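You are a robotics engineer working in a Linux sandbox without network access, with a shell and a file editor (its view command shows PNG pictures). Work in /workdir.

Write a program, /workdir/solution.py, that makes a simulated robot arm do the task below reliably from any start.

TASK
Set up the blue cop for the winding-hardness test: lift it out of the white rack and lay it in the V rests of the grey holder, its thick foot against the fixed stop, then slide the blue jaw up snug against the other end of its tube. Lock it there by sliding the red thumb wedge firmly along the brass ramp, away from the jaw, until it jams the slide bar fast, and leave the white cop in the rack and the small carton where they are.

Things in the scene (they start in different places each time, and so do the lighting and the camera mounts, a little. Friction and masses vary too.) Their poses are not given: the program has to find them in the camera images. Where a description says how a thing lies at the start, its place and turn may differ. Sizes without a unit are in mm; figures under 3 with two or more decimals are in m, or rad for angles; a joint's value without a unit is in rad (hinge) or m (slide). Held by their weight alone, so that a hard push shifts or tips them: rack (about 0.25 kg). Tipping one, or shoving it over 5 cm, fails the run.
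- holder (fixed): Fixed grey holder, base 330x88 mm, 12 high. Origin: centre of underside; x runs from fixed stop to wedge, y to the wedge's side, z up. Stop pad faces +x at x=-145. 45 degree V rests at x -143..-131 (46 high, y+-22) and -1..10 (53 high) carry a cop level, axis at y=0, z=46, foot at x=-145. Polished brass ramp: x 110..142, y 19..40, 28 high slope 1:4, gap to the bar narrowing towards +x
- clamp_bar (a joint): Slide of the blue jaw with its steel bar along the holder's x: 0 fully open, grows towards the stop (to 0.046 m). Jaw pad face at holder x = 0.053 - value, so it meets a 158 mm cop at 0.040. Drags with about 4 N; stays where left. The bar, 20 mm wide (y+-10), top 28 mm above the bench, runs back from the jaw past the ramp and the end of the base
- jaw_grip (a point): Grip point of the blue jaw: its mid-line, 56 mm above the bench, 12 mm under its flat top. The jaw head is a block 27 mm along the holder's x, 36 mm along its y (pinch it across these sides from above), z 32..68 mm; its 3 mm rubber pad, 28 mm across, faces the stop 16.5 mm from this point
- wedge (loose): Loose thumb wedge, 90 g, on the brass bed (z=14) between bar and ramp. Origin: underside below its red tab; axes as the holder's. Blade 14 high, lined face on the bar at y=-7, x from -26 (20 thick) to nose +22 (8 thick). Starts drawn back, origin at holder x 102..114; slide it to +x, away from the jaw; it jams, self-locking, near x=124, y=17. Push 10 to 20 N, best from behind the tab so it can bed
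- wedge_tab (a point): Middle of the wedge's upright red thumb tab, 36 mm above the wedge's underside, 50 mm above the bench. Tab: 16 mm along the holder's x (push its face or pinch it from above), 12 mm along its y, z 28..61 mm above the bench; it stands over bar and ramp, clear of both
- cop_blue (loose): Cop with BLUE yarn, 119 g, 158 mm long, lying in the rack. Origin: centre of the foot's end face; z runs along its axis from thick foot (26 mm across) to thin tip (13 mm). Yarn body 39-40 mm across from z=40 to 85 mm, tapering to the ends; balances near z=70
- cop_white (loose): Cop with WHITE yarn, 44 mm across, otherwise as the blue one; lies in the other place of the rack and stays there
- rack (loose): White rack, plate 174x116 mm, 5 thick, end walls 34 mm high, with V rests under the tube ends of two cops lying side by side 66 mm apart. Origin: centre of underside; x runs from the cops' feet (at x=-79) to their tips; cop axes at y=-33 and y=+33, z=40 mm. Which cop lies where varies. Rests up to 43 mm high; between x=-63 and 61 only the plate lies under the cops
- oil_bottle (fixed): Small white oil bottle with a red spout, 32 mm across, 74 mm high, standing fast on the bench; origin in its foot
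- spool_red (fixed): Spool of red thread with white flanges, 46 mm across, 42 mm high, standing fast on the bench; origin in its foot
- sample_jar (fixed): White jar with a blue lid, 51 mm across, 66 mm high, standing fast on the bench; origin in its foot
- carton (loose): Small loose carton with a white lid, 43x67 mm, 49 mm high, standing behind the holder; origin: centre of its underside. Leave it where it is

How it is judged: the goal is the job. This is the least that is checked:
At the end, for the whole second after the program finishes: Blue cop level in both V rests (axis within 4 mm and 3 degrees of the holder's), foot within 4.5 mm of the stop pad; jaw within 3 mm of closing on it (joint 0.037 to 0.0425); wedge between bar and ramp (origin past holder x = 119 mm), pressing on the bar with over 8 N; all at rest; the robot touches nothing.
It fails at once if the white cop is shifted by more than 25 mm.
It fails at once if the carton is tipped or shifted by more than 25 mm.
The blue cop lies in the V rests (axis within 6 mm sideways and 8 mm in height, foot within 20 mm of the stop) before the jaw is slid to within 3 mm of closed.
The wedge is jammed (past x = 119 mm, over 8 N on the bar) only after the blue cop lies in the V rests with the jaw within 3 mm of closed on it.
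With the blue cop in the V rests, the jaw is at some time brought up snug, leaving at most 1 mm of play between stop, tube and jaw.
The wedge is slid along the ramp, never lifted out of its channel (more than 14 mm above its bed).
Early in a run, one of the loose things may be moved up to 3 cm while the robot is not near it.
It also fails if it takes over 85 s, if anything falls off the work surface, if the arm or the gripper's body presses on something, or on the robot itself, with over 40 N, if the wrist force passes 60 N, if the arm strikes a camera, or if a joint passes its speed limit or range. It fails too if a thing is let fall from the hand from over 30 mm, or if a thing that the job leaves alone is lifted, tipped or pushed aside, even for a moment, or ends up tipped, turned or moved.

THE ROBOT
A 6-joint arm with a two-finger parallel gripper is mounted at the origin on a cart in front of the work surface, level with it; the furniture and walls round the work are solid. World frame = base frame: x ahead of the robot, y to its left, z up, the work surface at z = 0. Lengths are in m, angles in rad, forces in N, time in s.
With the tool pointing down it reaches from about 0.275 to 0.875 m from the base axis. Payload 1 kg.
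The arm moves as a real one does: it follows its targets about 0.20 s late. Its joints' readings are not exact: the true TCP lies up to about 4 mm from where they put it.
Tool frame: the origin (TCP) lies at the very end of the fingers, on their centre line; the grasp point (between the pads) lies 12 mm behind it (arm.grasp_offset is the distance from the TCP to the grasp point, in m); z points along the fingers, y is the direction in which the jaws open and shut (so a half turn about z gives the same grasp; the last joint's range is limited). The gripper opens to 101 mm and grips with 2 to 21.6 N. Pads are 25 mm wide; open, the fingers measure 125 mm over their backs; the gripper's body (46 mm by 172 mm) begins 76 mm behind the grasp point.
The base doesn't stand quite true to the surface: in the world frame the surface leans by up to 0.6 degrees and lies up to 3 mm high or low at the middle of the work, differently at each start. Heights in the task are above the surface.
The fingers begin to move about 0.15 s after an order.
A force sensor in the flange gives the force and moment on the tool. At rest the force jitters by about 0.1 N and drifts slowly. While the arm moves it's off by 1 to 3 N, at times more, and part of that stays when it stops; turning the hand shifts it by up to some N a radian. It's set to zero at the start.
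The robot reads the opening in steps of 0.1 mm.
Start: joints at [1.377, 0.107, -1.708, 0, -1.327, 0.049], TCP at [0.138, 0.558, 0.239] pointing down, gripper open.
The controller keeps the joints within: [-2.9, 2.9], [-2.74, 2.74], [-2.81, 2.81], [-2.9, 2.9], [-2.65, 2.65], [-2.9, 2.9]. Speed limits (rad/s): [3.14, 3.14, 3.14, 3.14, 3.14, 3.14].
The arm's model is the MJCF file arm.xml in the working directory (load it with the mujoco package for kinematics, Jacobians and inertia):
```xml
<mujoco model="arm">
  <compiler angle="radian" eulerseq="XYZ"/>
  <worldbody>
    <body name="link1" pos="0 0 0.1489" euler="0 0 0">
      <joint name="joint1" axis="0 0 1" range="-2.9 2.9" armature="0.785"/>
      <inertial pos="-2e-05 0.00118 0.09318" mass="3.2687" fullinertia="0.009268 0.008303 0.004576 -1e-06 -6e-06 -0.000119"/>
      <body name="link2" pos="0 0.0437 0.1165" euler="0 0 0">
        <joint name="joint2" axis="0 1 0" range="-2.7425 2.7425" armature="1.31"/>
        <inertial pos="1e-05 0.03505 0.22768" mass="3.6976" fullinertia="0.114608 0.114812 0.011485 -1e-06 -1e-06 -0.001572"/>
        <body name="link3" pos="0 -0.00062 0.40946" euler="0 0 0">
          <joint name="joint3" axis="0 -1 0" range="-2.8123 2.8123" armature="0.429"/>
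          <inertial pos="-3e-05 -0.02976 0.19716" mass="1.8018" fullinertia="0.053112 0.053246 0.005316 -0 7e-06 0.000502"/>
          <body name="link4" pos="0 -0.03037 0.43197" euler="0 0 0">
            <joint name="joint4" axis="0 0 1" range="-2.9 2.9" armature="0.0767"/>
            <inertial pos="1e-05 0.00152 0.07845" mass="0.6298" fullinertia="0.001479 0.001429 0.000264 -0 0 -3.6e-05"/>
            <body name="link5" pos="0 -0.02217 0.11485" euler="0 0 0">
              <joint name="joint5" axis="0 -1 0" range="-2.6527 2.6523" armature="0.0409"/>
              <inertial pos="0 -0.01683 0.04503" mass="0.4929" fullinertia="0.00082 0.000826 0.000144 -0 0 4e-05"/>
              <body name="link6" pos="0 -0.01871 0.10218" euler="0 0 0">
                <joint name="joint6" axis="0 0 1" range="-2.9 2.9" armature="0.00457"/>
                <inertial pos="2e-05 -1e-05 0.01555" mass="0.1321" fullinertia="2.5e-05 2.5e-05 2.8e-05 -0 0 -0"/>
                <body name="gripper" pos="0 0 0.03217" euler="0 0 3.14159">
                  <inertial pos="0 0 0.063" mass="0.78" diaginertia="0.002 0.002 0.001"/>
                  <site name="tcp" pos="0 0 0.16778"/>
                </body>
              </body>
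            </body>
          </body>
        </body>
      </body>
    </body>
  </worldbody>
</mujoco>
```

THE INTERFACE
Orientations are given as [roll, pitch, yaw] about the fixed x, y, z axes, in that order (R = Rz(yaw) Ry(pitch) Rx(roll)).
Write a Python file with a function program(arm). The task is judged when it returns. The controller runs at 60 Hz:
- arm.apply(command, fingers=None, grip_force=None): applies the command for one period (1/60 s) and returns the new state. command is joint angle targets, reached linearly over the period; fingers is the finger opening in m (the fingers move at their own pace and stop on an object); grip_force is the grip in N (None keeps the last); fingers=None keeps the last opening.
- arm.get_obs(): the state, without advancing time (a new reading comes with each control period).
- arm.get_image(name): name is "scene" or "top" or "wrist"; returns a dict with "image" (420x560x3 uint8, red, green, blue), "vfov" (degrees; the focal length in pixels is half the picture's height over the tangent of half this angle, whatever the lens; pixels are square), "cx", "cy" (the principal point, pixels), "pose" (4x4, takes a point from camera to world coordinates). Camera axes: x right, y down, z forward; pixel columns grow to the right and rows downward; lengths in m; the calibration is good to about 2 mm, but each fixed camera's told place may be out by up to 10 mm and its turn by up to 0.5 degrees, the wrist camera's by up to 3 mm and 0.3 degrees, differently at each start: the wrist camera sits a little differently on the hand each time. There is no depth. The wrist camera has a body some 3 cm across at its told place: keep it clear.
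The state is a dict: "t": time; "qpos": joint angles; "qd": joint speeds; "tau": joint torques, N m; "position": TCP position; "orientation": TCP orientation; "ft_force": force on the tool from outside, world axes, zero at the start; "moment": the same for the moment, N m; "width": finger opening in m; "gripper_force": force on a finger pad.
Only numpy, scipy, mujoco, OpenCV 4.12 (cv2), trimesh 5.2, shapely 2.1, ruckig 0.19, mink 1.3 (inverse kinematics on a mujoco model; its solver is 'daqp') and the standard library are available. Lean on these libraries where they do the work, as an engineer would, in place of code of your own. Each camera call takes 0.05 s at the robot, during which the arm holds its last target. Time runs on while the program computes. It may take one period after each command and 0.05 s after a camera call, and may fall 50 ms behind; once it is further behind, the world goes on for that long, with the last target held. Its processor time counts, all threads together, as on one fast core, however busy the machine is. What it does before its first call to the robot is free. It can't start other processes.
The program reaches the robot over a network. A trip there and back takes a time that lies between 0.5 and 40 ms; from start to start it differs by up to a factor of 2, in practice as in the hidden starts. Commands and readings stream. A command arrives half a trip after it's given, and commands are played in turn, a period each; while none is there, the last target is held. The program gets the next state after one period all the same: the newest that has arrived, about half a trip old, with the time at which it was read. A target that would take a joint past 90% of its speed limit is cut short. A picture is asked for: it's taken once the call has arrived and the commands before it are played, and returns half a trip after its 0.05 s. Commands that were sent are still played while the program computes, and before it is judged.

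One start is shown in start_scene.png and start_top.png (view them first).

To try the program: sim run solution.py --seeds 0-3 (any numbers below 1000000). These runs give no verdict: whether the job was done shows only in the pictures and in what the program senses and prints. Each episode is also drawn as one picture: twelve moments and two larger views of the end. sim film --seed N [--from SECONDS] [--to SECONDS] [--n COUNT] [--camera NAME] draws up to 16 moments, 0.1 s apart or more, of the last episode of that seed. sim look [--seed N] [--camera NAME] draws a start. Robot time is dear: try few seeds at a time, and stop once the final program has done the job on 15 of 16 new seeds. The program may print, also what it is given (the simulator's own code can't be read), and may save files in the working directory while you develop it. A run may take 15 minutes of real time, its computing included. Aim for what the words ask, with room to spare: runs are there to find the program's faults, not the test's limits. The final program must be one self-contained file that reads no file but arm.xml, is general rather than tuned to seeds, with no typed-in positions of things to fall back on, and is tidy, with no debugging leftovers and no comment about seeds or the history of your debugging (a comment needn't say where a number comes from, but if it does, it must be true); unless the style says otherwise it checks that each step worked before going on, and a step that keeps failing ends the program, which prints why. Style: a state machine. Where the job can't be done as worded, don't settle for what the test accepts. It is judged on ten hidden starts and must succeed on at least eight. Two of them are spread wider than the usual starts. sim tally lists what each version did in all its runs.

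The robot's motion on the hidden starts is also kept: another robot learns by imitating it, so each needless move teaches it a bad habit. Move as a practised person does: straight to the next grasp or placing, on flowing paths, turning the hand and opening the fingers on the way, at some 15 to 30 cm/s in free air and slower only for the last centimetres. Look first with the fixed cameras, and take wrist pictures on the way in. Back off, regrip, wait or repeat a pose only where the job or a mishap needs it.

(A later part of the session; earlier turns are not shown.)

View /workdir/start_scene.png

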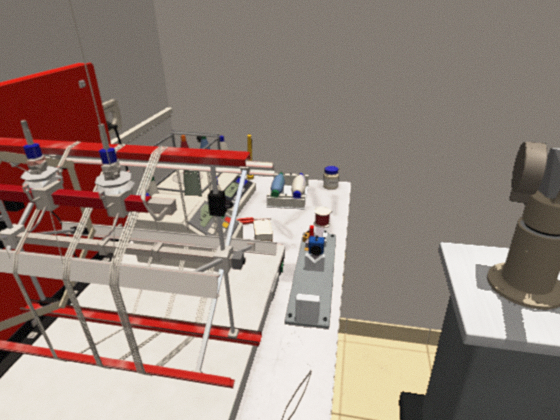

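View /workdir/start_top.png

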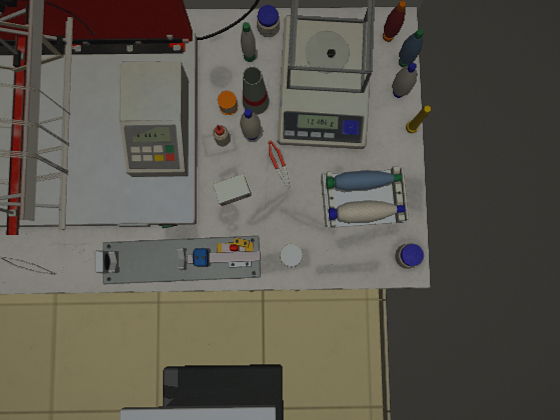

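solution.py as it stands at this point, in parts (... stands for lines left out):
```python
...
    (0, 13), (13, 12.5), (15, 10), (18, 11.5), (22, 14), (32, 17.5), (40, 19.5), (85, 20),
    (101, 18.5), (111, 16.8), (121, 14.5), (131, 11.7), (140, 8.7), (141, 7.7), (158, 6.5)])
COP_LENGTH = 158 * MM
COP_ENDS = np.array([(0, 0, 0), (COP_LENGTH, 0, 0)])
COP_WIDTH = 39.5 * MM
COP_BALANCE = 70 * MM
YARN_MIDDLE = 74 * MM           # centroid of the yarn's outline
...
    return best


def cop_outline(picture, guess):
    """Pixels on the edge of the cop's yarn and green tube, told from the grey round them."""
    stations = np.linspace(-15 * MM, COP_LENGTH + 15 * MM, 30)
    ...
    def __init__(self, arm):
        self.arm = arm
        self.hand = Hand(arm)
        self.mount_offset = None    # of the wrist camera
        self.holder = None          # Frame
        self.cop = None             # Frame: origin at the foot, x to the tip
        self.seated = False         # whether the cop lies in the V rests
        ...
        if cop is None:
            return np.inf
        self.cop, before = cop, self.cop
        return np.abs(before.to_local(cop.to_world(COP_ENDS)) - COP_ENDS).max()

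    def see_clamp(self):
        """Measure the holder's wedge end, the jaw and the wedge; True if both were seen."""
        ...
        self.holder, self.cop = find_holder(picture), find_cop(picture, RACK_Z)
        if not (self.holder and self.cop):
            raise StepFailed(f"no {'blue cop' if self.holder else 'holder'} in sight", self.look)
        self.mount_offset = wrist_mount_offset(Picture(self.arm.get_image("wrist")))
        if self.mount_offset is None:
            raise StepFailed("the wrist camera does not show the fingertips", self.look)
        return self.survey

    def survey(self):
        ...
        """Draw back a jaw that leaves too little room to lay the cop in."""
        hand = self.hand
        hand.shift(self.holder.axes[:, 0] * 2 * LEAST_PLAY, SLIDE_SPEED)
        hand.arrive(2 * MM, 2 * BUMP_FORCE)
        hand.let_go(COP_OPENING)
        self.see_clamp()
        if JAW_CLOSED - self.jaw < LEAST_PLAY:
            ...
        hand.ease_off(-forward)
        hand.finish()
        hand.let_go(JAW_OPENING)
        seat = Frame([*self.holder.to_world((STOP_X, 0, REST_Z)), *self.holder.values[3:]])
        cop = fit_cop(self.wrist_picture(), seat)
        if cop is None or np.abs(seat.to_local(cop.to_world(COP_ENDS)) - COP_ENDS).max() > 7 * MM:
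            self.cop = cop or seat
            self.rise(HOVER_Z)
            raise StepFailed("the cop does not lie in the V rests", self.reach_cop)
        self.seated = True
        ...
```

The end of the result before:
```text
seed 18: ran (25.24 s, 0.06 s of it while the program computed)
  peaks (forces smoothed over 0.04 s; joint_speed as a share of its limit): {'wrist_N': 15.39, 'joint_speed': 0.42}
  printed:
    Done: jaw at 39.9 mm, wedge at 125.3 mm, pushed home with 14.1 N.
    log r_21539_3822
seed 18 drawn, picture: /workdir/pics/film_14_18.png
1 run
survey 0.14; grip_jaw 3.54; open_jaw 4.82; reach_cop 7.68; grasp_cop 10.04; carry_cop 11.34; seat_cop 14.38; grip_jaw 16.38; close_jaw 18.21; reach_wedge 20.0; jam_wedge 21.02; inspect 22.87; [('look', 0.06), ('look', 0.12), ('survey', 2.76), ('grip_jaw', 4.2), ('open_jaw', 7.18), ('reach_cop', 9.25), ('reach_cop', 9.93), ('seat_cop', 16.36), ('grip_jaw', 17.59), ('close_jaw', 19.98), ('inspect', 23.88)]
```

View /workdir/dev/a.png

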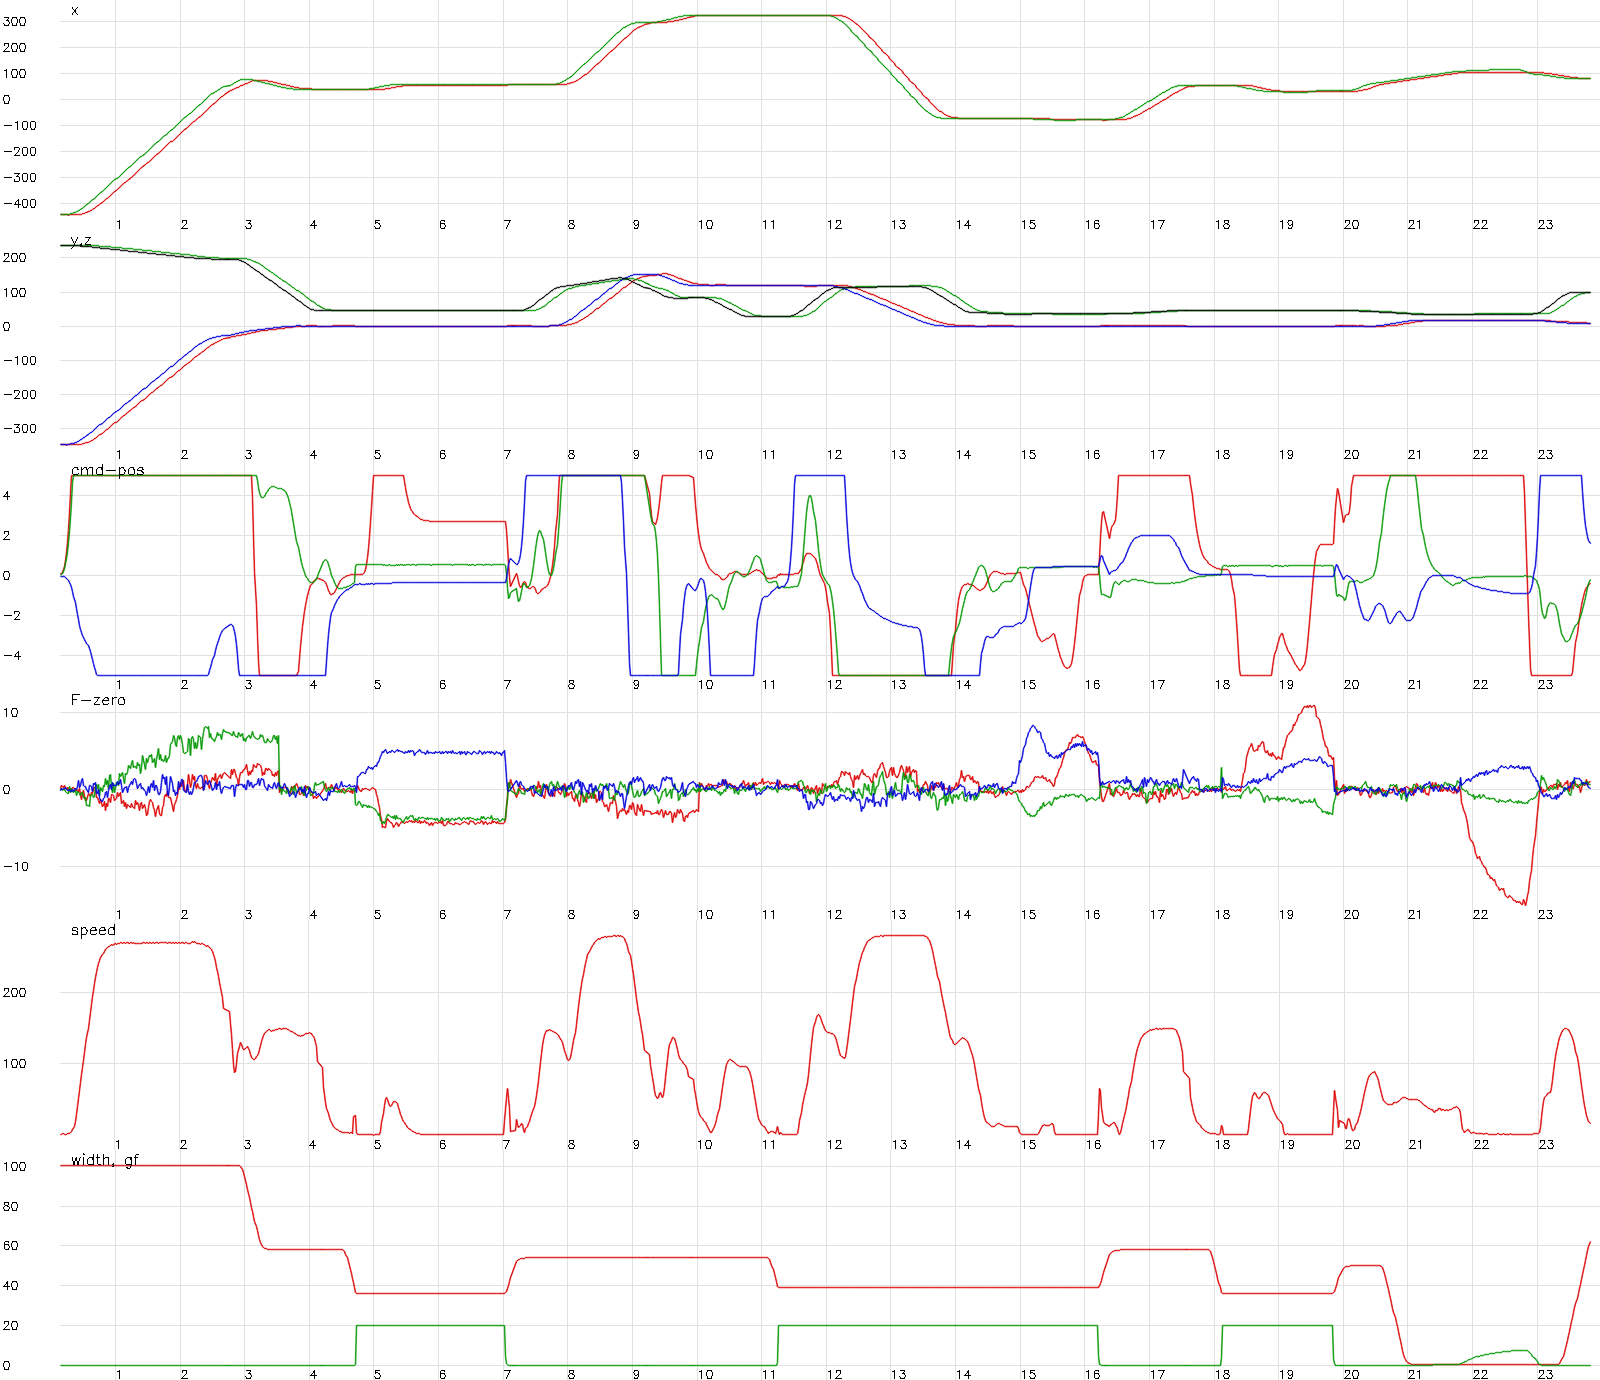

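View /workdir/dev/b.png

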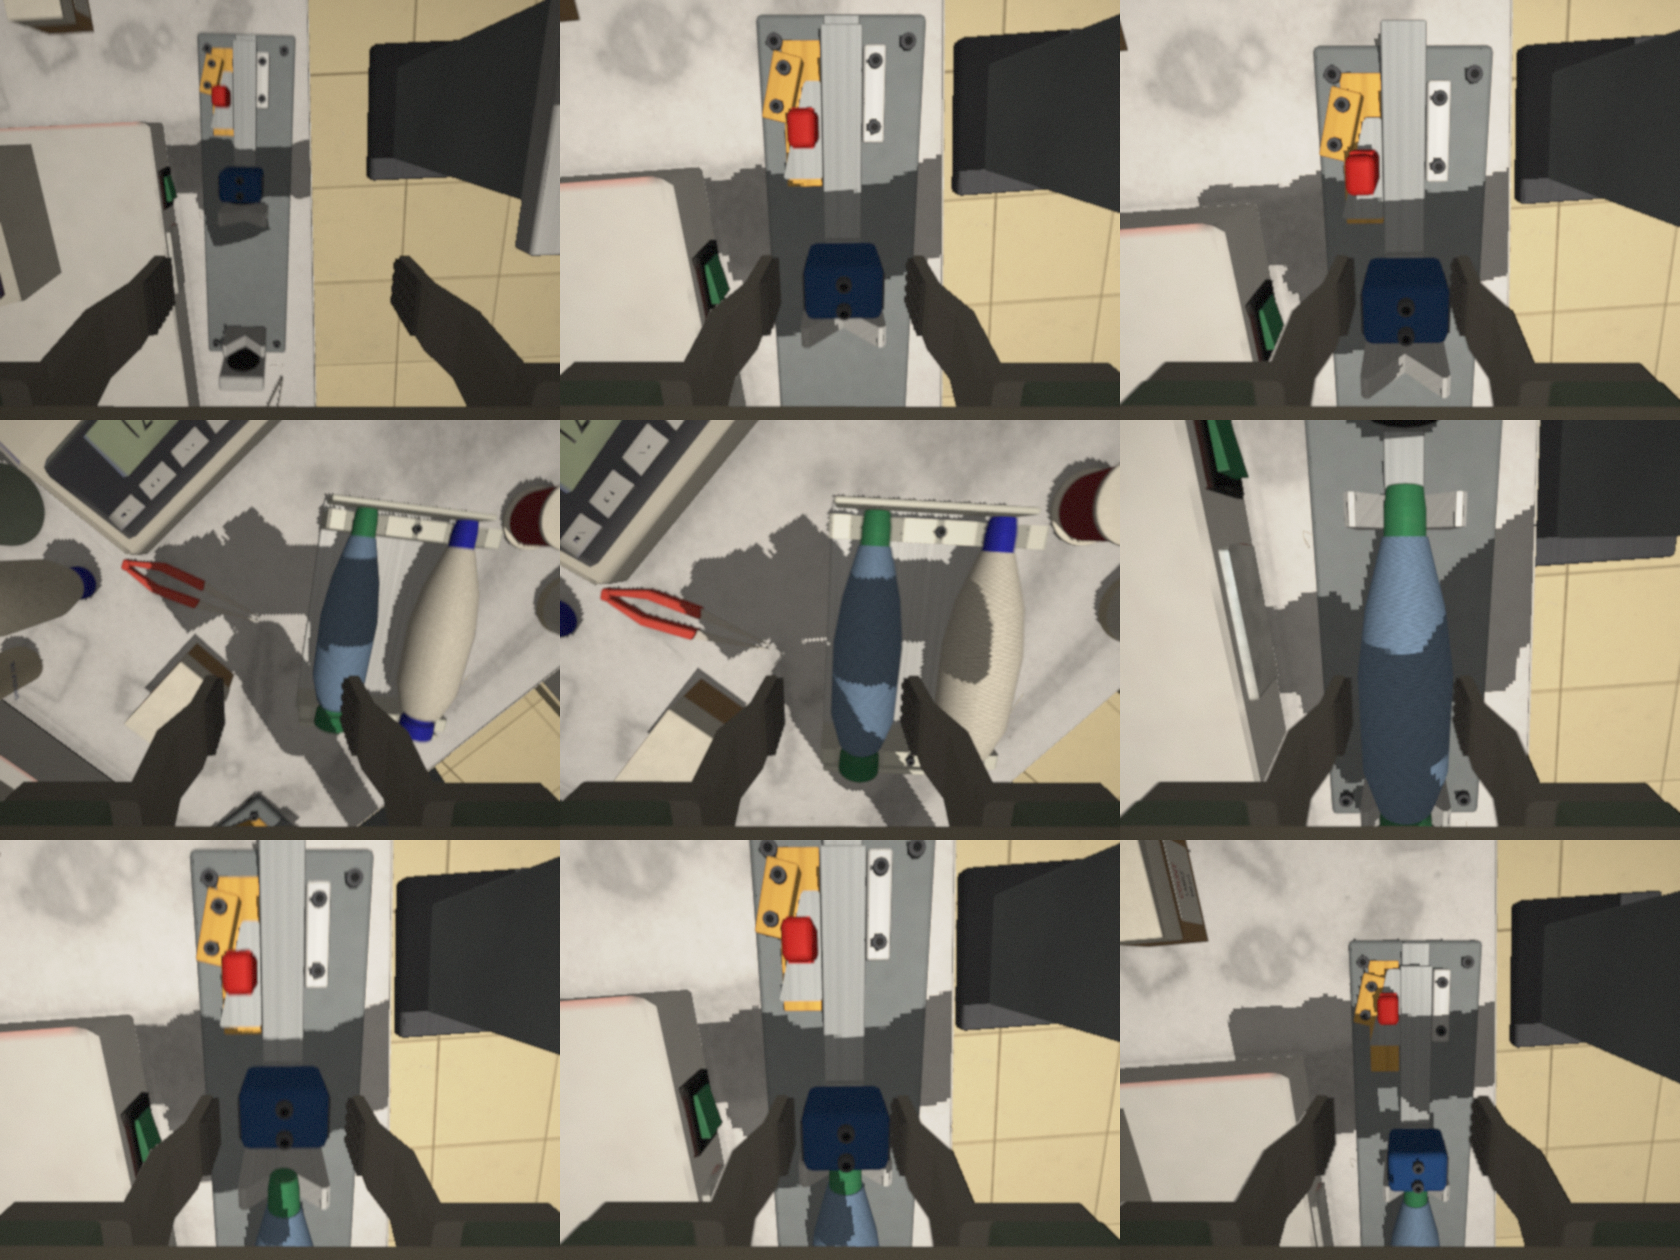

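```bash
cd /workdir; python3 - <<'E'
s=open('solution.py').read()
def rep(a,b):
    global s
    assert s.count(a)==1,(s.count(a),a); s=s.replace(a,b)
rep('''        hand.arrive(2 * MM, 2 * BUMP_FORCE)
        hand.let_go(COP_OPENING)''','''        hand.arrive(5 * MM, 2 * BUMP_FORCE)
        hand.let_go(COP_OPENING)''')
rep('''        seat = Frame([*self.holder.to_world((STOP_X, 0, REST_Z)), *self.holder.values[3:]])
        cop = fit_cop(self.wrist_picture(), seat)
        if cop is None or np.abs(seat.to_local(cop.to_world(COP_ENDS)) - COP_ENDS).max() > 7 * MM:
            self.cop = cop or seat
''','''        # Check by sight; if the picture is no good, by where the hand felt the cop come to rest.
        seat = Frame([*self.holder.to_world((STOP_X, 0, REST_Z)), *self.holder.values[3:]])
        foot = hand.position + UP * self.arm.grasp_offset - forward * COP_BALANCE
        self.cop = fit_cop(self.wrist_picture(), seat) or Frame([*foot, *seat.values[3:]])
        if cop_distance(seat, self.cop) > 8 * MM:
''')
rep('''        return np.abs(before.to_local(cop.to_world(COP_ENDS)) - COP_ENDS).max()
''','''        return cop_distance(before, cop)
''')
rep('''COP_ENDS = np.array([(0, 0, 0), (COP_LENGTH, 0, 0)])
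''','')
rep('''def cop_outline(''','''def cop_distance(one, other):
    """How far apart two frames of the cop put its ends, at most."""
    ends = [(0, 0, 0), (COP_LENGTH, 0, 0)]
    return np.linalg.norm(one.to_world(ends) - other.to_world(ends), axis=1).max()


def cop_outline(''')
rep('''        self.mount_offset = wrist_mount_offset(Picture(self.arm.get_image("wrist")))
        if self.mount_offset is None:
            raise StepFailed("the wrist camera does not show the fingertips", self.look)
''','''        offset = wrist_mount_offset(self.wrist_picture())
        if offset is None:
            print("The fingertips cannot be made out; going by the wrist camera's told place.")
        else:
            self.mount_offset = offset
''')
rep("        self.mount_offset = None    # of the wrist camera\n","        self.mount_offset = np.zeros(3)     # of the wrist camera, in its own axes\n")
open('solution.py','w').write(s)
E
cat solution.py; awk 'length>100' solution.py; sim tally
```

```text
"""Set up the blue cop for the winding-hardness test.

A state machine (class Job) finds the holder and the cop with the top camera, measures both
with the wrist camera on the way in, lays the cop in the V rests against the stop, slides the
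jaw up to it and jams the wedge. Every contact is made by feel, and every step is checked.

Lengths are in m, angles in rad, forces in N. The hand always points straight down, so a hand
pose is (x, y, z, yaw); its x axis, the side that carries the camera, points to the cop's tip.
"""
from collections import Counter, deque

import cv2
import mink
import mujoco
import numpy as np
import ruckig
from scipy.optimize import least_squares
from scipy.spatial.transform import Rotation

cv2.setNumThreads(1)

MM = 1e-3
PERIOD = 1 / 60

# The holder and its parts, in the holder's frame.
SCREWS = MM * np.array([
    (151.1, 34.2, 16), (151.1, -34.2, 16), (-151.1, -34.2, 16), (-151.1, 34.2, 16),     # base
    (136.5, 27.4, 33.3), (119.2, 31.8, 33.3),                                           # ramp
    (139.2, -15.6, 35.2), (109.2, -15.6, 35.2)])                                        # guide
STOP_X = -145 * MM
REST_Z = 46 * MM                # axis of a cop lying in the V rests
JAW_OPEN_X = 69.5 * MM          # middle of the jaw head with the slide fully open
JAW_CLOSED = 40 * MM            # slide value at which the jaw meets the cop
JAW_SIZE = MM * np.array([27, 36, 36])
JAW_MID_Z = 50 * MM
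JAW_GRIP_Z = 57 * MM
JAW_SCREWS = MM * np.array([(6.5, 0, 70), (-6.5, 0, 70)])
TAB_SIZE = MM * np.array([16, 12, 33])
TAB_MID_Z = 44.5 * MM
TAB_Y = 17 * MM
WEDGE_START_X = 108 * MM        # middle of the range in which the wedge starts
WEDGE_JAM_X = 124 * MM

# The cop: radius against distance from its foot.
COP_PROFILE = MM * np.array([
    (0, 13), (13, 12.5), (15, 10), (18, 11.5), (22, 14), (32, 17.5), (40, 19.5), (85, 20),
    (101, 18.5), (111, 16.8), (121, 14.5), (131, 11.7), (140, 8.7), (141, 7.7), (158, 6.5)])
COP_LENGTH = 158 * MM
COP_WIDTH = 39.5 * MM
COP_BALANCE = 70 * MM
YARN_MIDDLE = 74 * MM           # centroid of the yarn's outline
YARN_AREA = 4200 * MM ** 2
RACK_Z = 40 * MM                # axis of a cop lying in the rack

# Inner outlines of the fully open fingertips (pixels, with the finger on the right-hand side
# going along) as the wrist camera sees them from its told place, and their distance from it.
FINGER_OUTLINES = (
    np.array([(154.3, 250), (163.3, 250), (165.3, 252.3), (170.8, 252.3), (175, 298),
              (156.8, 328)]),
    np.array([(408.9, 328), (388.7, 295), (392.4, 257), (394.4, 252.5), (397.9, 252.5),
              (399.9, 250)]))
FINGER_DEPTH = 0.153
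FINGER_HALF_WIDTH = 12 * MM
PUSH_OFFSET = TAB_SIZE[0] / 2 + FINGER_HALF_WIDTH   # from the TCP to the middle of the pushed tab


class StepFailed(Exception):
    """A step did not work; `retry` names the state to go on from (None: give up)."""

    def __init__(self, why, retry=None):
        super().__init__(why)
        self.retry = retry


def wrap(angle):
    return (angle + np.pi) % (2 * np.pi) - np.pi


class Frame:
    """A rigid frame, given as (x, y, z, roll, pitch, yaw) in the world."""

    def __init__(self, values):
        self.values = np.array(values, float)
        self.origin, self.yaw = self.values[:3], self.values[5]
        self.axes = Rotation.from_euler("xyz", self.values[3:]).as_matrix()

    def to_world(self, points):
        return np.asarray(points) @ self.axes.T + self.origin

    def to_local(self, points):
        return (np.asarray(points) - self.origin) @ self.axes

    def hand_pose(self, x, y, z):
        """The hand pose with the TCP at this local point, turned like the frame."""
        return np.append(self.to_world([x, y, z]), self.yaw)


# ---------------------------------------------------------------------------- seeing

class Picture:
    """A camera picture with its geometry and colour masks."""

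    def __init__(self, shot, mount_offset=np.zeros(3)):
        self.rgb = shot["image"]
        self.size = np.array(self.rgb.shape[1::-1])
        self.focal = self.size[1] / 2 / np.tan(np.radians(shot["vfov"]) / 2)
        self.centre = np.array([shot["cx"], shot["cy"]])
        self.axes = shot["pose"][:3, :3]
        self.origin = shot["pose"][:3, 3] + self.axes @ mount_offset
        self.balanced = self._white_balance()
        self.hue, self.saturation, self.value = cv2.split(
            cv2.cvtColor(self.balanced, cv2.COLOR_RGB2HSV))

    def _white_balance(self):
        """The smoothed picture, scaled so that its palest bright parts come out grey."""
        sample = self.rgb[::8, ::8].reshape(-1, 3) + 1.0
        level = sample.mean(axis=1)
        tint = (sample / level[:, None])[level > np.median(level)]
        off_grey = np.ptp(tint, axis=1)
        white = np.median(tint[off_grey <= np.quantile(off_grey, 0.4)], axis=0)
        return cv2.transform(cv2.GaussianBlur(self.rgb, (3, 3), 0.7), np.diag(1 / white))

    def project(self, points):
        seen = (points - self.origin) @ self.axes
        return self.centre + self.focal * seen[..., :2] / seen[..., 2:]

    def rays(self, pixels):
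        flat = (np.asarray(pixels, float) - self.centre) / self.focal
        return np.concatenate([flat, np.ones_like(flat[..., :1])], axis=-1) @ self.axes.T

    def at_height(self, pixels, z):
        rays = self.rays(pixels)
        return self.origin + rays * (z - self.origin[2]) / rays[..., 2:]

    def scale(self, point):
        """Pixels per metre at a point."""
        return self.focal / ((point - self.origin) @ self.axes[:, 2])

    def lookup(self, image, pixels):
        """The image's values at the nearest pixels; zero outside it."""
        index = np.rint(pixels).astype(int)
        inside = ((index >= 0) & (index < self.size)).all(axis=-1)
        index[~inside] = 0
        return image[index[..., 1], index[..., 0]] * inside

    def blobs(self, hues, saturations, z, min_area, max_area):
        """Convex outlines (pixels) of the patches of a colour whose area at height z fits.

        Each least saturation is tried in turn, since glare washes the colours out.
        """
        in_hue = (self.hue.astype(np.int16) - hues[0]) % 180 <= (hues[1] - hues[0]) % 180
        for saturation in saturations:
            mask = np.uint8(in_hue & (self.saturation >= saturation) & (self.value >= 18))
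            mask = cv2.morphologyEx(mask, cv2.MORPH_OPEN, None)
            for contour in cv2.findContours(mask, cv2.RETR_EXTERNAL, cv2.CHAIN_APPROX_SIMPLE)[0]:
                if cv2.contourArea(contour) >= 12:
                    outline = cv2.convexHull(contour)[:, 0]
                    area = cv2.contourArea(np.float32(self.at_height(outline, z)[:, :2]))
                    if min_area <= area <= max_area:
                        yield outline

    def jaw_blobs(self, bench_z):
        return self.blobs((98, 116), (95, 55), bench_z + 62 * MM, 550 * MM ** 2, 2600 * MM ** 2)

    def tab_blobs(self, bench_z):
        return self.blobs((168, 8), (120, 70), bench_z + 55 * MM, 70 * MM ** 2, 750 * MM ** 2)

    def yarn_blobs(self, z):
        return self.blobs((94, 116), (55, 38, 24), z, 0.6 * YARN_AREA, 1.5 * YARN_AREA)

    def blueness(self):
        red, _, blue = cv2.split(self.balanced.astype(np.float32))
        return (blue - red) / (blue + red + 16)

    def brightness(self):
        return cv2.log(self.value.astype(np.float32) + 12)


def centroid(outline):
    moments = cv2.moments(np.float32(outline))
    return np.array([moments["m10"], moments["m01"]]) / moments["m00"]


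def dot_strength(image, sigma):
    """How much each pixel looks like a dark dot: the smaller eigenvalue of the Hessian."""
    smooth = cv2.GaussianBlur(image, (0, 0), sigma)
    xx, yy, xy = (cv2.Sobel(smooth, cv2.CV_32F, *order, scale=sigma ** 2 / 4)
                  for order in ((2, 0), (0, 2), (1, 1)))
    return (xx + yy) / 2 - cv2.magnitude((xx - yy) / 2, xy)


def peak(image, near, radius):
    """The highest local maximum near a pixel, as (sub-pixel place, height), or None."""
    low = np.rint(near).astype(int) - radius - 1
    high = low + 2 * radius + 3
    if (low < 0).any() or (high > image.shape[::-1]).any():
        return None
    patch = image[low[1]:high[1], low[0]:high[0]]
    tops = np.where(patch == cv2.dilate(patch, None), patch, -np.inf)[1:-1, 1:-1]
    if not np.isfinite(tops.max()):
        return None
    row, col = np.add(np.unravel_index(tops.argmax(), tops.shape), 1)
    fine = [0.5 * (a - c) / (a - 2 * b + c - 1e-9)
            for a, b, c in (patch[row, col - 1:col + 2], patch[row - 1:row + 2, col])]
    return low + (col, row) + np.array(fine), patch[row, col]


def wrist_mount_offset(picture):
    """How far the wrist camera sits from its told place, judged by the open fingertips."""
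    smooth = cv2.GaussianBlur(picture.brightness(), (0, 0), 1.0)
    slope = np.dstack([cv2.Sobel(smooth, cv2.CV_32F, *order, scale=1 / 8)
                       for order in ((1, 0), (0, 1))])
    reach = 14
    rows, shifts = [], []
    for outline in FINGER_OUTLINES:
        score, points = np.zeros((2 * reach + 3,) * 2, np.float32), []
        for start, end in zip(outline, outline[1:]):
            length = np.linalg.norm(end - start)
            outward = np.float32([end[1] - start[1], start[0] - end[0]] / length)
            across = slope @ outward
            for point in np.linspace(start, end, int(length), endpoint=False):
                score += cv2.getRectSubPix(across, score.shape, tuple(point))
                points.append(point)
        best = peak(score / len(points), np.full(2, reach + 1), reach)
        if best is None or best[1] < 0.05:
            return None
        shifts.extend(best[0] - reach - 1)
        u, v = np.mean(points, axis=0) - picture.centre
        rows += [(-picture.focal, 0, u), (0, -picture.focal, v)]
    return FINGER_DEPTH * np.linalg.lstsq(np.array(rows), np.array(shifts), rcond=None)[0]


def screw_map(picture, near):
    """Screw-likeness: the socket or the whole head stands out, depending on the light."""
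    brightness, scale = picture.brightness(), picture.scale(near)
    socket, head = (dot_strength(brightness, max(1.2, size * MM * scale)) for size in (1.2, 2.4))
    return (socket + head) / 2


def find_holder(picture):
    """The holder's rough frame: where jaw and tab point to a full pattern of screws."""
    turn, along, across = (grid.ravel() for grid in np.meshgrid(
        np.radians(np.arange(-9, 9.1, 0.75)), MM * np.arange(-14, 15, 2), MM * np.arange(-4, 5, 2)))
    best_score, best, dots = 0.3, None, None
    tabs = [picture.at_height(centroid(blob), 52 * MM) for blob in picture.tab_blobs(0)]
    for blob in picture.jaw_blobs(0):
        jaw = picture.at_height(centroid(blob), 56 * MM)
        for tab in tabs:
            apart = np.linalg.norm((tab - jaw)[:2])
            if not 25 * MM < apart < 105 * MM:
                continue
            if dots is None:
                size = 2 * max(1, int(2.5 * MM * picture.scale(jaw))) + 1
                dots = cv2.dilate(np.clip(screw_map(picture, jaw * (1, 1, 0)), 0, 0.08),
                                  np.ones((size, size), np.uint8))
            # Plane points as complex numbers: a turn is a multiplication.
            yaw = np.angle(complex(*(tab - jaw)[:2])) - np.arcsin(TAB_Y / apart) + turn
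            jaw_x = WEDGE_START_X - np.sqrt(apart ** 2 - TAB_Y ** 2) + along
            origin = complex(*jaw[:2]) - (jaw_x + 1j * across) * np.exp(1j * yaw)
            flat = origin[:, None] + np.exp(1j * yaw)[:, None] * (SCREWS[:, :2] @ (1, 1j))
            screws = np.stack(np.broadcast_arrays(flat.real, flat.imag, SCREWS[:, 2]), axis=-1)
            score = picture.lookup(dots, picture.project(screws)).sum(axis=1)
            if score.max() > best_score:
                good = score >= 0.98 * score.max()
                best_score, middle = score.max(), origin[good].mean()
                best = Frame([middle.real, middle.imag, 0, 0, 0, wrap(yaw[good].mean())])
        if best_score > 0.45:
            break
    return best


def fit_holder(picture, guess, slack, min_screws):
    """The holder's frame fitted to its screws; `slack` is the spread of the guess's values."""
    dots = screw_map(picture, guess.to_world(SCREWS[-1] * (0.5, 0, 1)))
    scale = picture.scale(guess.to_world(SCREWS[-1]))
    frame = guess
    for window in (5 * MM, 2.5 * MM):
        peaks = [peak(dots, pixel, max(2, round(window * scale)))
                 for pixel in picture.project(frame.to_world(SCREWS))]
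        seen = [i for i, found in enumerate(peaks) if found and found[1] > 0.025]
        if len(seen) < min_screws:
            return None
        pixels = np.array([peaks[i][0] for i in seen])

        def misfit(values):
            return picture.project(Frame(values).to_world(SCREWS[seen])) - pixels

        def cost(values):
            error = misfit(values) / 0.5
            damped = error / (1 + (error ** 2).sum(axis=1, keepdims=True) / 2) ** 0.25
            return np.append(damped, (values - guess.values) / slack)

        frame = Frame(least_squares(cost, frame.values, x_scale=slack, method="lm",
                                    ftol=1e-4, max_nfev=80).x)
    agreeing = np.linalg.norm(misfit(frame.values), axis=1) < 2.0
    return frame if agreeing.sum() >= min_screws else None


def locate_block(picture, holder, blobs, guess, size, within):
    """The middle (holder frame) of an upright block whose outline is among the blobs."""
    corners = size * (np.indices((2, 2, 2)).reshape(3, -1).T - 0.5)

    def offset(blob, middle):
        outline = cv2.convexHull(np.float32(picture.project(holder.to_world(middle + corners))))
        z = holder.to_world(middle)[2] + size[2] / 4
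        seen, expected = picture.at_height([centroid(blob), centroid(outline)], z)
        return (seen - expected) @ holder.axes * (1, 1, 0)

    for blob in blobs:
        middle = np.array(guess, float)
        for _ in range(3):
            middle += offset(blob, middle)
        if (np.abs(middle - guess)[:2] < within).all():
            return middle
    return None


def measure_tab(picture, holder):
    """The wedge's place (holder frame), or None."""
    return locate_block(picture, holder, picture.tab_blobs(holder.origin[2]),
                        (WEDGE_START_X, TAB_Y, TAB_MID_Z), TAB_SIZE, (35 * MM, 9 * MM))


def measure_jaw(picture, holder):
    """The slide's value: roughly from the jaw's outline, then from its two screws; or None."""
    rough = locate_block(picture, holder, picture.jaw_blobs(holder.origin[2]),
                         (JAW_OPEN_X - 23 * MM, 0, JAW_MID_Z), JAW_SIZE, (32 * MM, 8 * MM))
    if rough is None:
        return None
    screws = holder.to_world(JAW_SCREWS + (rough[0], 0, 0))
    scale = picture.scale(screws[0])
    dots = dot_strength(picture.blueness(), 2.0 * MM * scale)
    places = []
    for screw, model in zip(screws, JAW_SCREWS):
        found = peak(dots, picture.project(screw), round(5 * MM * scale))
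< truncated lines 336-562 >
...  return abs(self.width - width) < 4 * MM

    def let_go(self, opening):
        """Open the fingers and wait until they are off what they held."""
        clear = min(self.width + 6 * MM, opening - MM)
        self.opening = opening
        self.run(lambda: self.width > clear)


# ---------------------------------------------------------------------------- the job

FREE_SPEED, NEAR_SPEED, CLOSE_SPEED = 0.28, 0.15, 0.10
SLIDE_SPEED, PRESS_SPEED, TOUCH_SPEED = 0.05, 0.018, 0.012
SURVEY_Z, HOVER_Z, CARRY_Z = 0.20, 0.16, 0.115      # TCP heights above the bench
WEDGE_PUSH_Z = 35 * MM
COP_OPENING, JAW_OPENING, FULL_OPENING = 54 * MM, 58 * MM, 101 * MM
BUMP_FORCE, TOUCH_FORCE, SNUG_FORCE, WEDGE_FORCE = 12.0, 2.5, 5.0, 14.0
JAW_DRAG = 4.0
LEAST_PLAY = 6 * MM     # room needed between stop, cop and jaw to lay the cop in
MAX_FAILURES = 3

# Spread of a holder frame's values before the survey, and after it.
ROUGH_SLACK = np.array([10 * MM, 10 * MM, 6 * MM, 0.006, 0.006, 0.03])
FINE_SLACK = np.array([2 * MM, 2 * MM, 2 * MM, 0.002, 0.002, 0.002])


class Job:
    """The state machine: each state is a method that returns the next one, or None at the end."""

    def __init__(self, arm):
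        self.arm = arm
        self.hand = Hand(arm)
        self.mount_offset = np.zeros(3)     # of the wrist camera, in its own axes
        self.holder = None          # Frame
        self.cop = None             # Frame: origin at the foot, x to the tip
        self.seated = False         # whether the cop lies in the V rests
        self.jaw = None             # value of the slide
        self.tab = None             # place of the wedge's tab in the holder's frame
        self.wedge_push = 0.0       # force with which the wedge was pushed home

    def run(self):
        state, failures = self.look, Counter()
        while state:
            try:
                state = state()
            except StepFailed as failure:
                name = state.__name__
                failures[name] += 1
                if failure.retry is None or failures[name] >= MAX_FAILURES:
                    print(f"Giving up at step {name}: {failure}.")
                    self.hand.finish()
                    return
                print(f"Step {name} failed, trying again: {failure}.")
                state = failure.retry

    # Helpers of the states.

    def tcp(self):
        """The TCP in the holder's frame."""
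        return self.holder.to_local(self.hand.position)

    def rise(self, z):
        """Start straight up to a height above the bench, if lower."""
        self.hand.shift(UP * max(0, self.holder.origin[2] + z - self.hand.goal[2]), NEAR_SPEED)
        self.hand.flow()

    def cop_pose(self, above=0.0):
        """The hand pose that has the cop's balance point between the pads, or above that."""
        return self.cop.hand_pose(COP_BALANCE, 0, above - self.arm.grasp_offset)

    def jaw_pose(self):
        """The hand pose that has the jaw between the pads, a little away from the V rest."""
        return self.holder.hand_pose(JAW_OPEN_X - self.jaw + 2 * MM, 0,
                                     JAW_GRIP_Z - self.arm.grasp_offset)

    def wrist_picture(self):
        return Picture(self.arm.get_image("wrist"), self.mount_offset)

    def see_cop(self):
        """Measure the cop anew; returns how far its ends are from where they were thought."""
        picture = self.wrist_picture()
        rough = find_cop(picture, self.cop.origin[2], self.cop.yaw)
        cop = rough and fit_cop(picture, rough)
        if cop is None:
            return np.inf
        self.cop, before = cop, self.cop
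        return cop_distance(before, cop)

    def see_clamp(self):
        """Measure the holder's wedge end, the jaw and the wedge; True if both were seen."""
        picture = self.wrist_picture()
        self.holder = fit_holder(picture, self.holder, FINE_SLACK, 3) or self.holder
        jaw, tab = measure_jaw(picture, self.holder), measure_tab(picture, self.holder)
        self.jaw = self.jaw if jaw is None else jaw
        self.tab = self.tab if tab is None else tab
        return jaw is not None and tab is not None

    # The states.

    def look(self):
        """Find holder and cop with the top camera; calibrate the wrist camera on the fingers."""
        picture = Picture(self.arm.get_image("top"))
        self.holder, self.cop = find_holder(picture), find_cop(picture, RACK_Z)
        if not (self.holder and self.cop):
            raise StepFailed(f"no {'blue cop' if self.holder else 'holder'} in sight", self.look)
        offset = wrist_mount_offset(self.wrist_picture())
        if offset is None:
            print("The fingertips cannot be made out; going by the wrist camera's told place.")
        else:
            self.mount_offset = offset
        return self.survey

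    def survey(self):
        """Pass along the holder on the way to the rack, and measure it in passing.

        The path keeps to the holder's near side, well clear of the machine behind it.
        """
        hand, rough = self.hand, self.holder
        hand.head_for(rough.hand_pose(0, -45 * MM, SURVEY_Z), FREE_SPEED)
        hand.flow()
        hand.head_for(rough.hand_pose(95 * MM, -20 * MM, SURVEY_Z), NEAR_SPEED)
        hand.run(lambda: 25 * MM < self.tcp()[0] < 50 * MM)
        picture = self.wrist_picture()
        found = find_holder(picture)
        holder = found and fit_holder(picture, found, ROUGH_SLACK, 6)
        self.jaw = holder and measure_jaw(picture, holder)
        if self.jaw is None:
            raise StepFailed("the wrist camera cannot make out the holder", self.survey)
        self.holder, self.tab = holder, measure_tab(picture, holder)
        # The top camera is out by about as much at the rack as at the holder.
        self.cop = Frame(self.cop.values + np.append(holder.origin - rough.origin, (0, 0, 0)))
        if JAW_CLOSED - self.jaw < LEAST_PLAY:
            hand.opening = JAW_OPENING
            hand.head_for(self.jaw_pose() + (0, 0, 50 * MM, 0), NEAR_SPEED)
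            hand.flow()
            hand.tare()
            return self.grip_jaw
        hand.flow()
        return self.reach_cop

    def open_jaw(self):
        """Draw back a jaw that leaves too little room to lay the cop in."""
        hand = self.hand
        hand.shift(self.holder.axes[:, 0] * 2 * LEAST_PLAY, SLIDE_SPEED)
        hand.arrive(5 * MM, 2 * BUMP_FORCE)
        hand.let_go(COP_OPENING)
        self.see_clamp()
        if JAW_CLOSED - self.jaw < LEAST_PLAY:
            raise StepFailed(f"the jaw stays at {self.jaw / MM:.1f} mm", self.grip_jaw)
        self.rise(CARRY_Z)
        return self.reach_cop

    def reach_cop(self):
        """Come down over the cop, correcting from a wrist picture; a second if it was far off."""
        hand = self.hand
        hand.opening = COP_OPENING
        hand.head_for(self.cop_pose(HOVER_Z - RACK_Z), FREE_SPEED)
        hand.flow()
        hand.head_for(self.cop_pose(55 * MM), CLOSE_SPEED)
        hand.run(lambda: np.linalg.norm((hand.goal[:3] - hand.position)[:2]) < 12 * MM)
        if self.see_cop() > 12 * MM:
            hand.head_for(self.cop_pose(55 * MM), CLOSE_SPEED)
            hand.arrive(15 * MM)
            if self.see_cop() > 12 * MM:
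                self.rise(HOVER_Z)
                raise StepFailed("the wrist camera cannot make out the blue cop", self.reach_cop)
        hand.head_for(self.cop_pose(55 * MM), SLIDE_SPEED)
        hand.flow()
        return self.grasp_cop

    def grasp_cop(self):
        """Lower the fingers round the cop and shut them."""
        hand = self.hand
        hand.tare()
        hand.head_for(self.cop_pose(), CLOSE_SPEED)
        if not hand.arrive(3 * MM, BUMP_FORCE):
            self.rise(HOVER_Z)
            raise StepFailed("the fingers met something on the way down", self.reach_cop)
        if not hand.pinch(COP_WIDTH):
            why = f"the fingers shut to {hand.width / MM:.1f} mm"
            hand.let_go(COP_OPENING)
            self.rise(HOVER_Z)
            raise StepFailed(why, self.reach_cop)
        return self.carry_cop

    def carry_cop(self):
        """Lift the cop and bring it just over the V rests, its foot a little off the stop."""
        hand = self.hand
        x = STOP_X + COP_BALANCE + min(3 * MM, (JAW_CLOSED - self.jaw) / 2 - MM)
        self.rise(CARRY_Z)
        hand.head_for(self.holder.hand_pose(x, 0, CARRY_Z), FREE_SPEED)
        hand.flow()
        if abs(hand.width - COP_WIDTH) > 4 * MM:
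            raise StepFailed("the cop slipped out of the fingers")
        hand.tare()
        hand.head_for(self.holder.hand_pose(x, 0, REST_Z - self.arm.grasp_offset + 5 * MM), 0.12)
        if not hand.arrive(6 * MM, BUMP_FORCE):
            raise StepFailed("the cop met something above the V rests", self.carry_cop)
        return self.seat_cop

    def seat_cop(self):
        """Lower the cop into the V rests, slide its foot up to the stop and let go."""
        hand, forward = self.hand, self.holder.axes[:, 0]
        hand.tare()
        if not hand.press(-UP, TOUCH_FORCE, 16 * MM, TOUCH_SPEED):
            raise StepFailed("the cop found no V rests to lie in", self.carry_cop)
        hand.ease_off(-UP, 0.3 * MM)
        if not hand.press(-forward, TOUCH_FORCE, 16 * MM, TOUCH_SPEED, friction=0.4):
            raise StepFailed("the cop's foot found no stop", self.carry_cop)
        hand.ease_off(-forward)
        hand.finish()
        hand.let_go(JAW_OPENING)
        # Check by sight; if the picture is no good, by where the hand felt the cop come to rest.
        seat = Frame([*self.holder.to_world((STOP_X, 0, REST_Z)), *self.holder.values[3:]])
        foot = hand.position + UP * self.arm.grasp_offset - forward * COP_BALANCE
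        self.cop = fit_cop(self.wrist_picture(), seat) or Frame([*foot, *seat.values[3:]])
        if cop_distance(seat, self.cop) > 8 * MM:
            self.rise(HOVER_Z)
            raise StepFailed("the cop does not lie in the V rests", self.reach_cop)
        self.seated = True
        return self.grip_jaw

    def grip_jaw(self):
        """Run the open fingers straight to the jaw, astride cop and V rest, and pinch it."""
        hand = self.hand
        hand.head_for(self.jaw_pose(), NEAR_SPEED)
        clear = hand.arrive(15 * MM, BUMP_FORCE)
        self.see_clamp()
        if clear:
            hand.head_for(self.jaw_pose(), SLIDE_SPEED)
            clear = hand.arrive(2 * MM, BUMP_FORCE)
            hand.tare()
        if not (clear and hand.pinch(JAW_SIZE[1])):
            hand.let_go(JAW_OPENING)
            self.rise(90 * MM)
            raise StepFailed("the fingers did not get hold of the jaw", self.grip_jaw)
        return self.close_jaw if self.seated else self.open_jaw

    def close_jaw(self):
        """Slide the jaw up until it presses on the cop's tube with more than its drag."""
        hand, forward = self.hand, self.holder.axes[:, 0]
        hand.shift(-forward * max(0, JAW_CLOSED - self.jaw - 2 * MM), SLIDE_SPEED)
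        hand.flow(2 * BUMP_FORCE)
        drag = np.clip(hand.force(12) @ forward, JAW_DRAG, 2 * JAW_DRAG)
        pressed = hand.press(-forward, drag + SNUG_FORCE, 18 * MM, PRESS_SPEED)
        hand.ease_off(-forward, 1.5 * MM)
        hand.finish()
        hand.let_go(JAW_SIZE[1] + 14 * MM)
        self.see_clamp()
        if not pressed or abs(self.jaw - JAW_CLOSED) > 2.5 * MM:
            raise StepFailed(f"the jaw stands at {self.jaw / MM:.1f} mm", self.grip_jaw)
        return self.reach_wedge

    def reach_wedge(self):
        """Draw the fingers back off the jaw, shutting them, to just behind the wedge's tab."""
        hand = self.hand
        if self.tab is None:
            raise StepFailed("the wedge is not in its channel")
        off_jaw = JAW_OPEN_X - self.jaw + JAW_SIZE[0] / 2 + FINGER_HALF_WIDTH
        hand.head_for(self.holder.hand_pose(off_jaw + 8 * MM, 0, 42 * MM), CLOSE_SPEED)
        hand.run(lambda: self.tcp()[0] > off_jaw - 12 * MM)
        hand.opening = 0.0
        hand.head_for(self.holder.hand_pose(self.tab[0] - PUSH_OFFSET - 4 * MM, self.tab[1],
                                            WEDGE_PUSH_Z), SLIDE_SPEED)
        if not (hand.run(lambda: hand.width < 12 * MM, BUMP_FORCE) and hand.flow(BUMP_FORCE)):
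            self.rise(90 * MM)
            raise StepFailed("the fingers met something behind the wedge", self.reach_wedge)
        return self.jam_wedge

    def jam_wedge(self):
        """Push the tab along the ramp until the wedge stands firm, then leave it."""
        hand, forward = self.hand, self.holder.axes[:, 0]
        hand.tare()
        hand.head_for(self.holder.hand_pose(WEDGE_JAM_X - PUSH_OFFSET, TAB_Y, WEDGE_PUSH_Z), 0.035)
        hand.flow(BUMP_FORCE)
        pressed = hand.press(forward, WEDGE_FORCE, 25 * MM, PRESS_SPEED)
        self.wedge_push = -hand.force() @ forward
        hand.ease_off(forward)
        hand.shift(-forward * 8 * MM, SLIDE_SPEED)
        hand.flow()
        if not pressed:
            self.rise(90 * MM)
            raise StepFailed("the wedge did not jam")
        return self.inspect

    def inspect(self):
        """Lift the hand clear and see that wedge and jaw are where they belong."""
        hand = self.hand
        hand.head_for(self.holder.hand_pose(80 * MM, TAB_Y / 2, 0.10), NEAR_SPEED)
        hand.run(lambda: self.tcp()[2] > 38 * MM)
        hand.opening = FULL_OPENING
        hand.arrive(2 * MM)
        hand.run(lambda: hand.width > 60 * MM)
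        if not self.see_clamp():
            raise StepFailed("the wrist camera cannot make out jaw and wedge", self.inspect)
        if self.tab[0] < WEDGE_JAM_X - 4 * MM:
            raise StepFailed(f"the wedge stands at {self.tab[0] / MM:.1f} mm", self.reach_wedge)
        if abs(self.jaw - JAW_CLOSED) > 3 * MM:
            raise StepFailed(f"the jaw is locked at {self.jaw / MM:.1f} mm")
        print(f"Done: jaw at {self.jaw / MM:.1f} mm, wedge at {self.tab[0] / MM:.1f} mm, "
              f"pushed home with {self.wedge_push:.1f} N.")
        return None


def program(arm):
    Job(arm).run()
version 1, dev/grab.py: 4 runs, on seeds 0-3; peak wrist force 0 N, highest fall 0 mm, largest shift of a thing to be left alone 0 mm
version 2, dev/survey.py: 2 runs, on seeds 1-2; peak wrist force 1 N, highest fall 0 mm, largest shift of a thing to be left alone 0 mm
version 3, dev/logged.py: 1 runs, on seeds 1; peak wrist force 16 N, highest fall 0 mm, largest shift of a thing to be left alone 0 mm
version 4, dev/logged.py: 2 runs, on seeds 2,34; peak wrist force 16 N, highest fall 0 mm, largest shift of a thing to be left alone 0 mm
version 5, dev/logged.py: 4 runs, on seeds 11,13,18,28; peak wrist force 16 N, highest fall 0 mm, largest shift of a thing to be left alone 0 mm
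version 6, dev/forced.py: 1 runs, on seeds 18; peak wrist force 15 N, highest fall 0 mm, largest shift of a thing to be left alone 0 mm
The program as it stands hasn't run.
```

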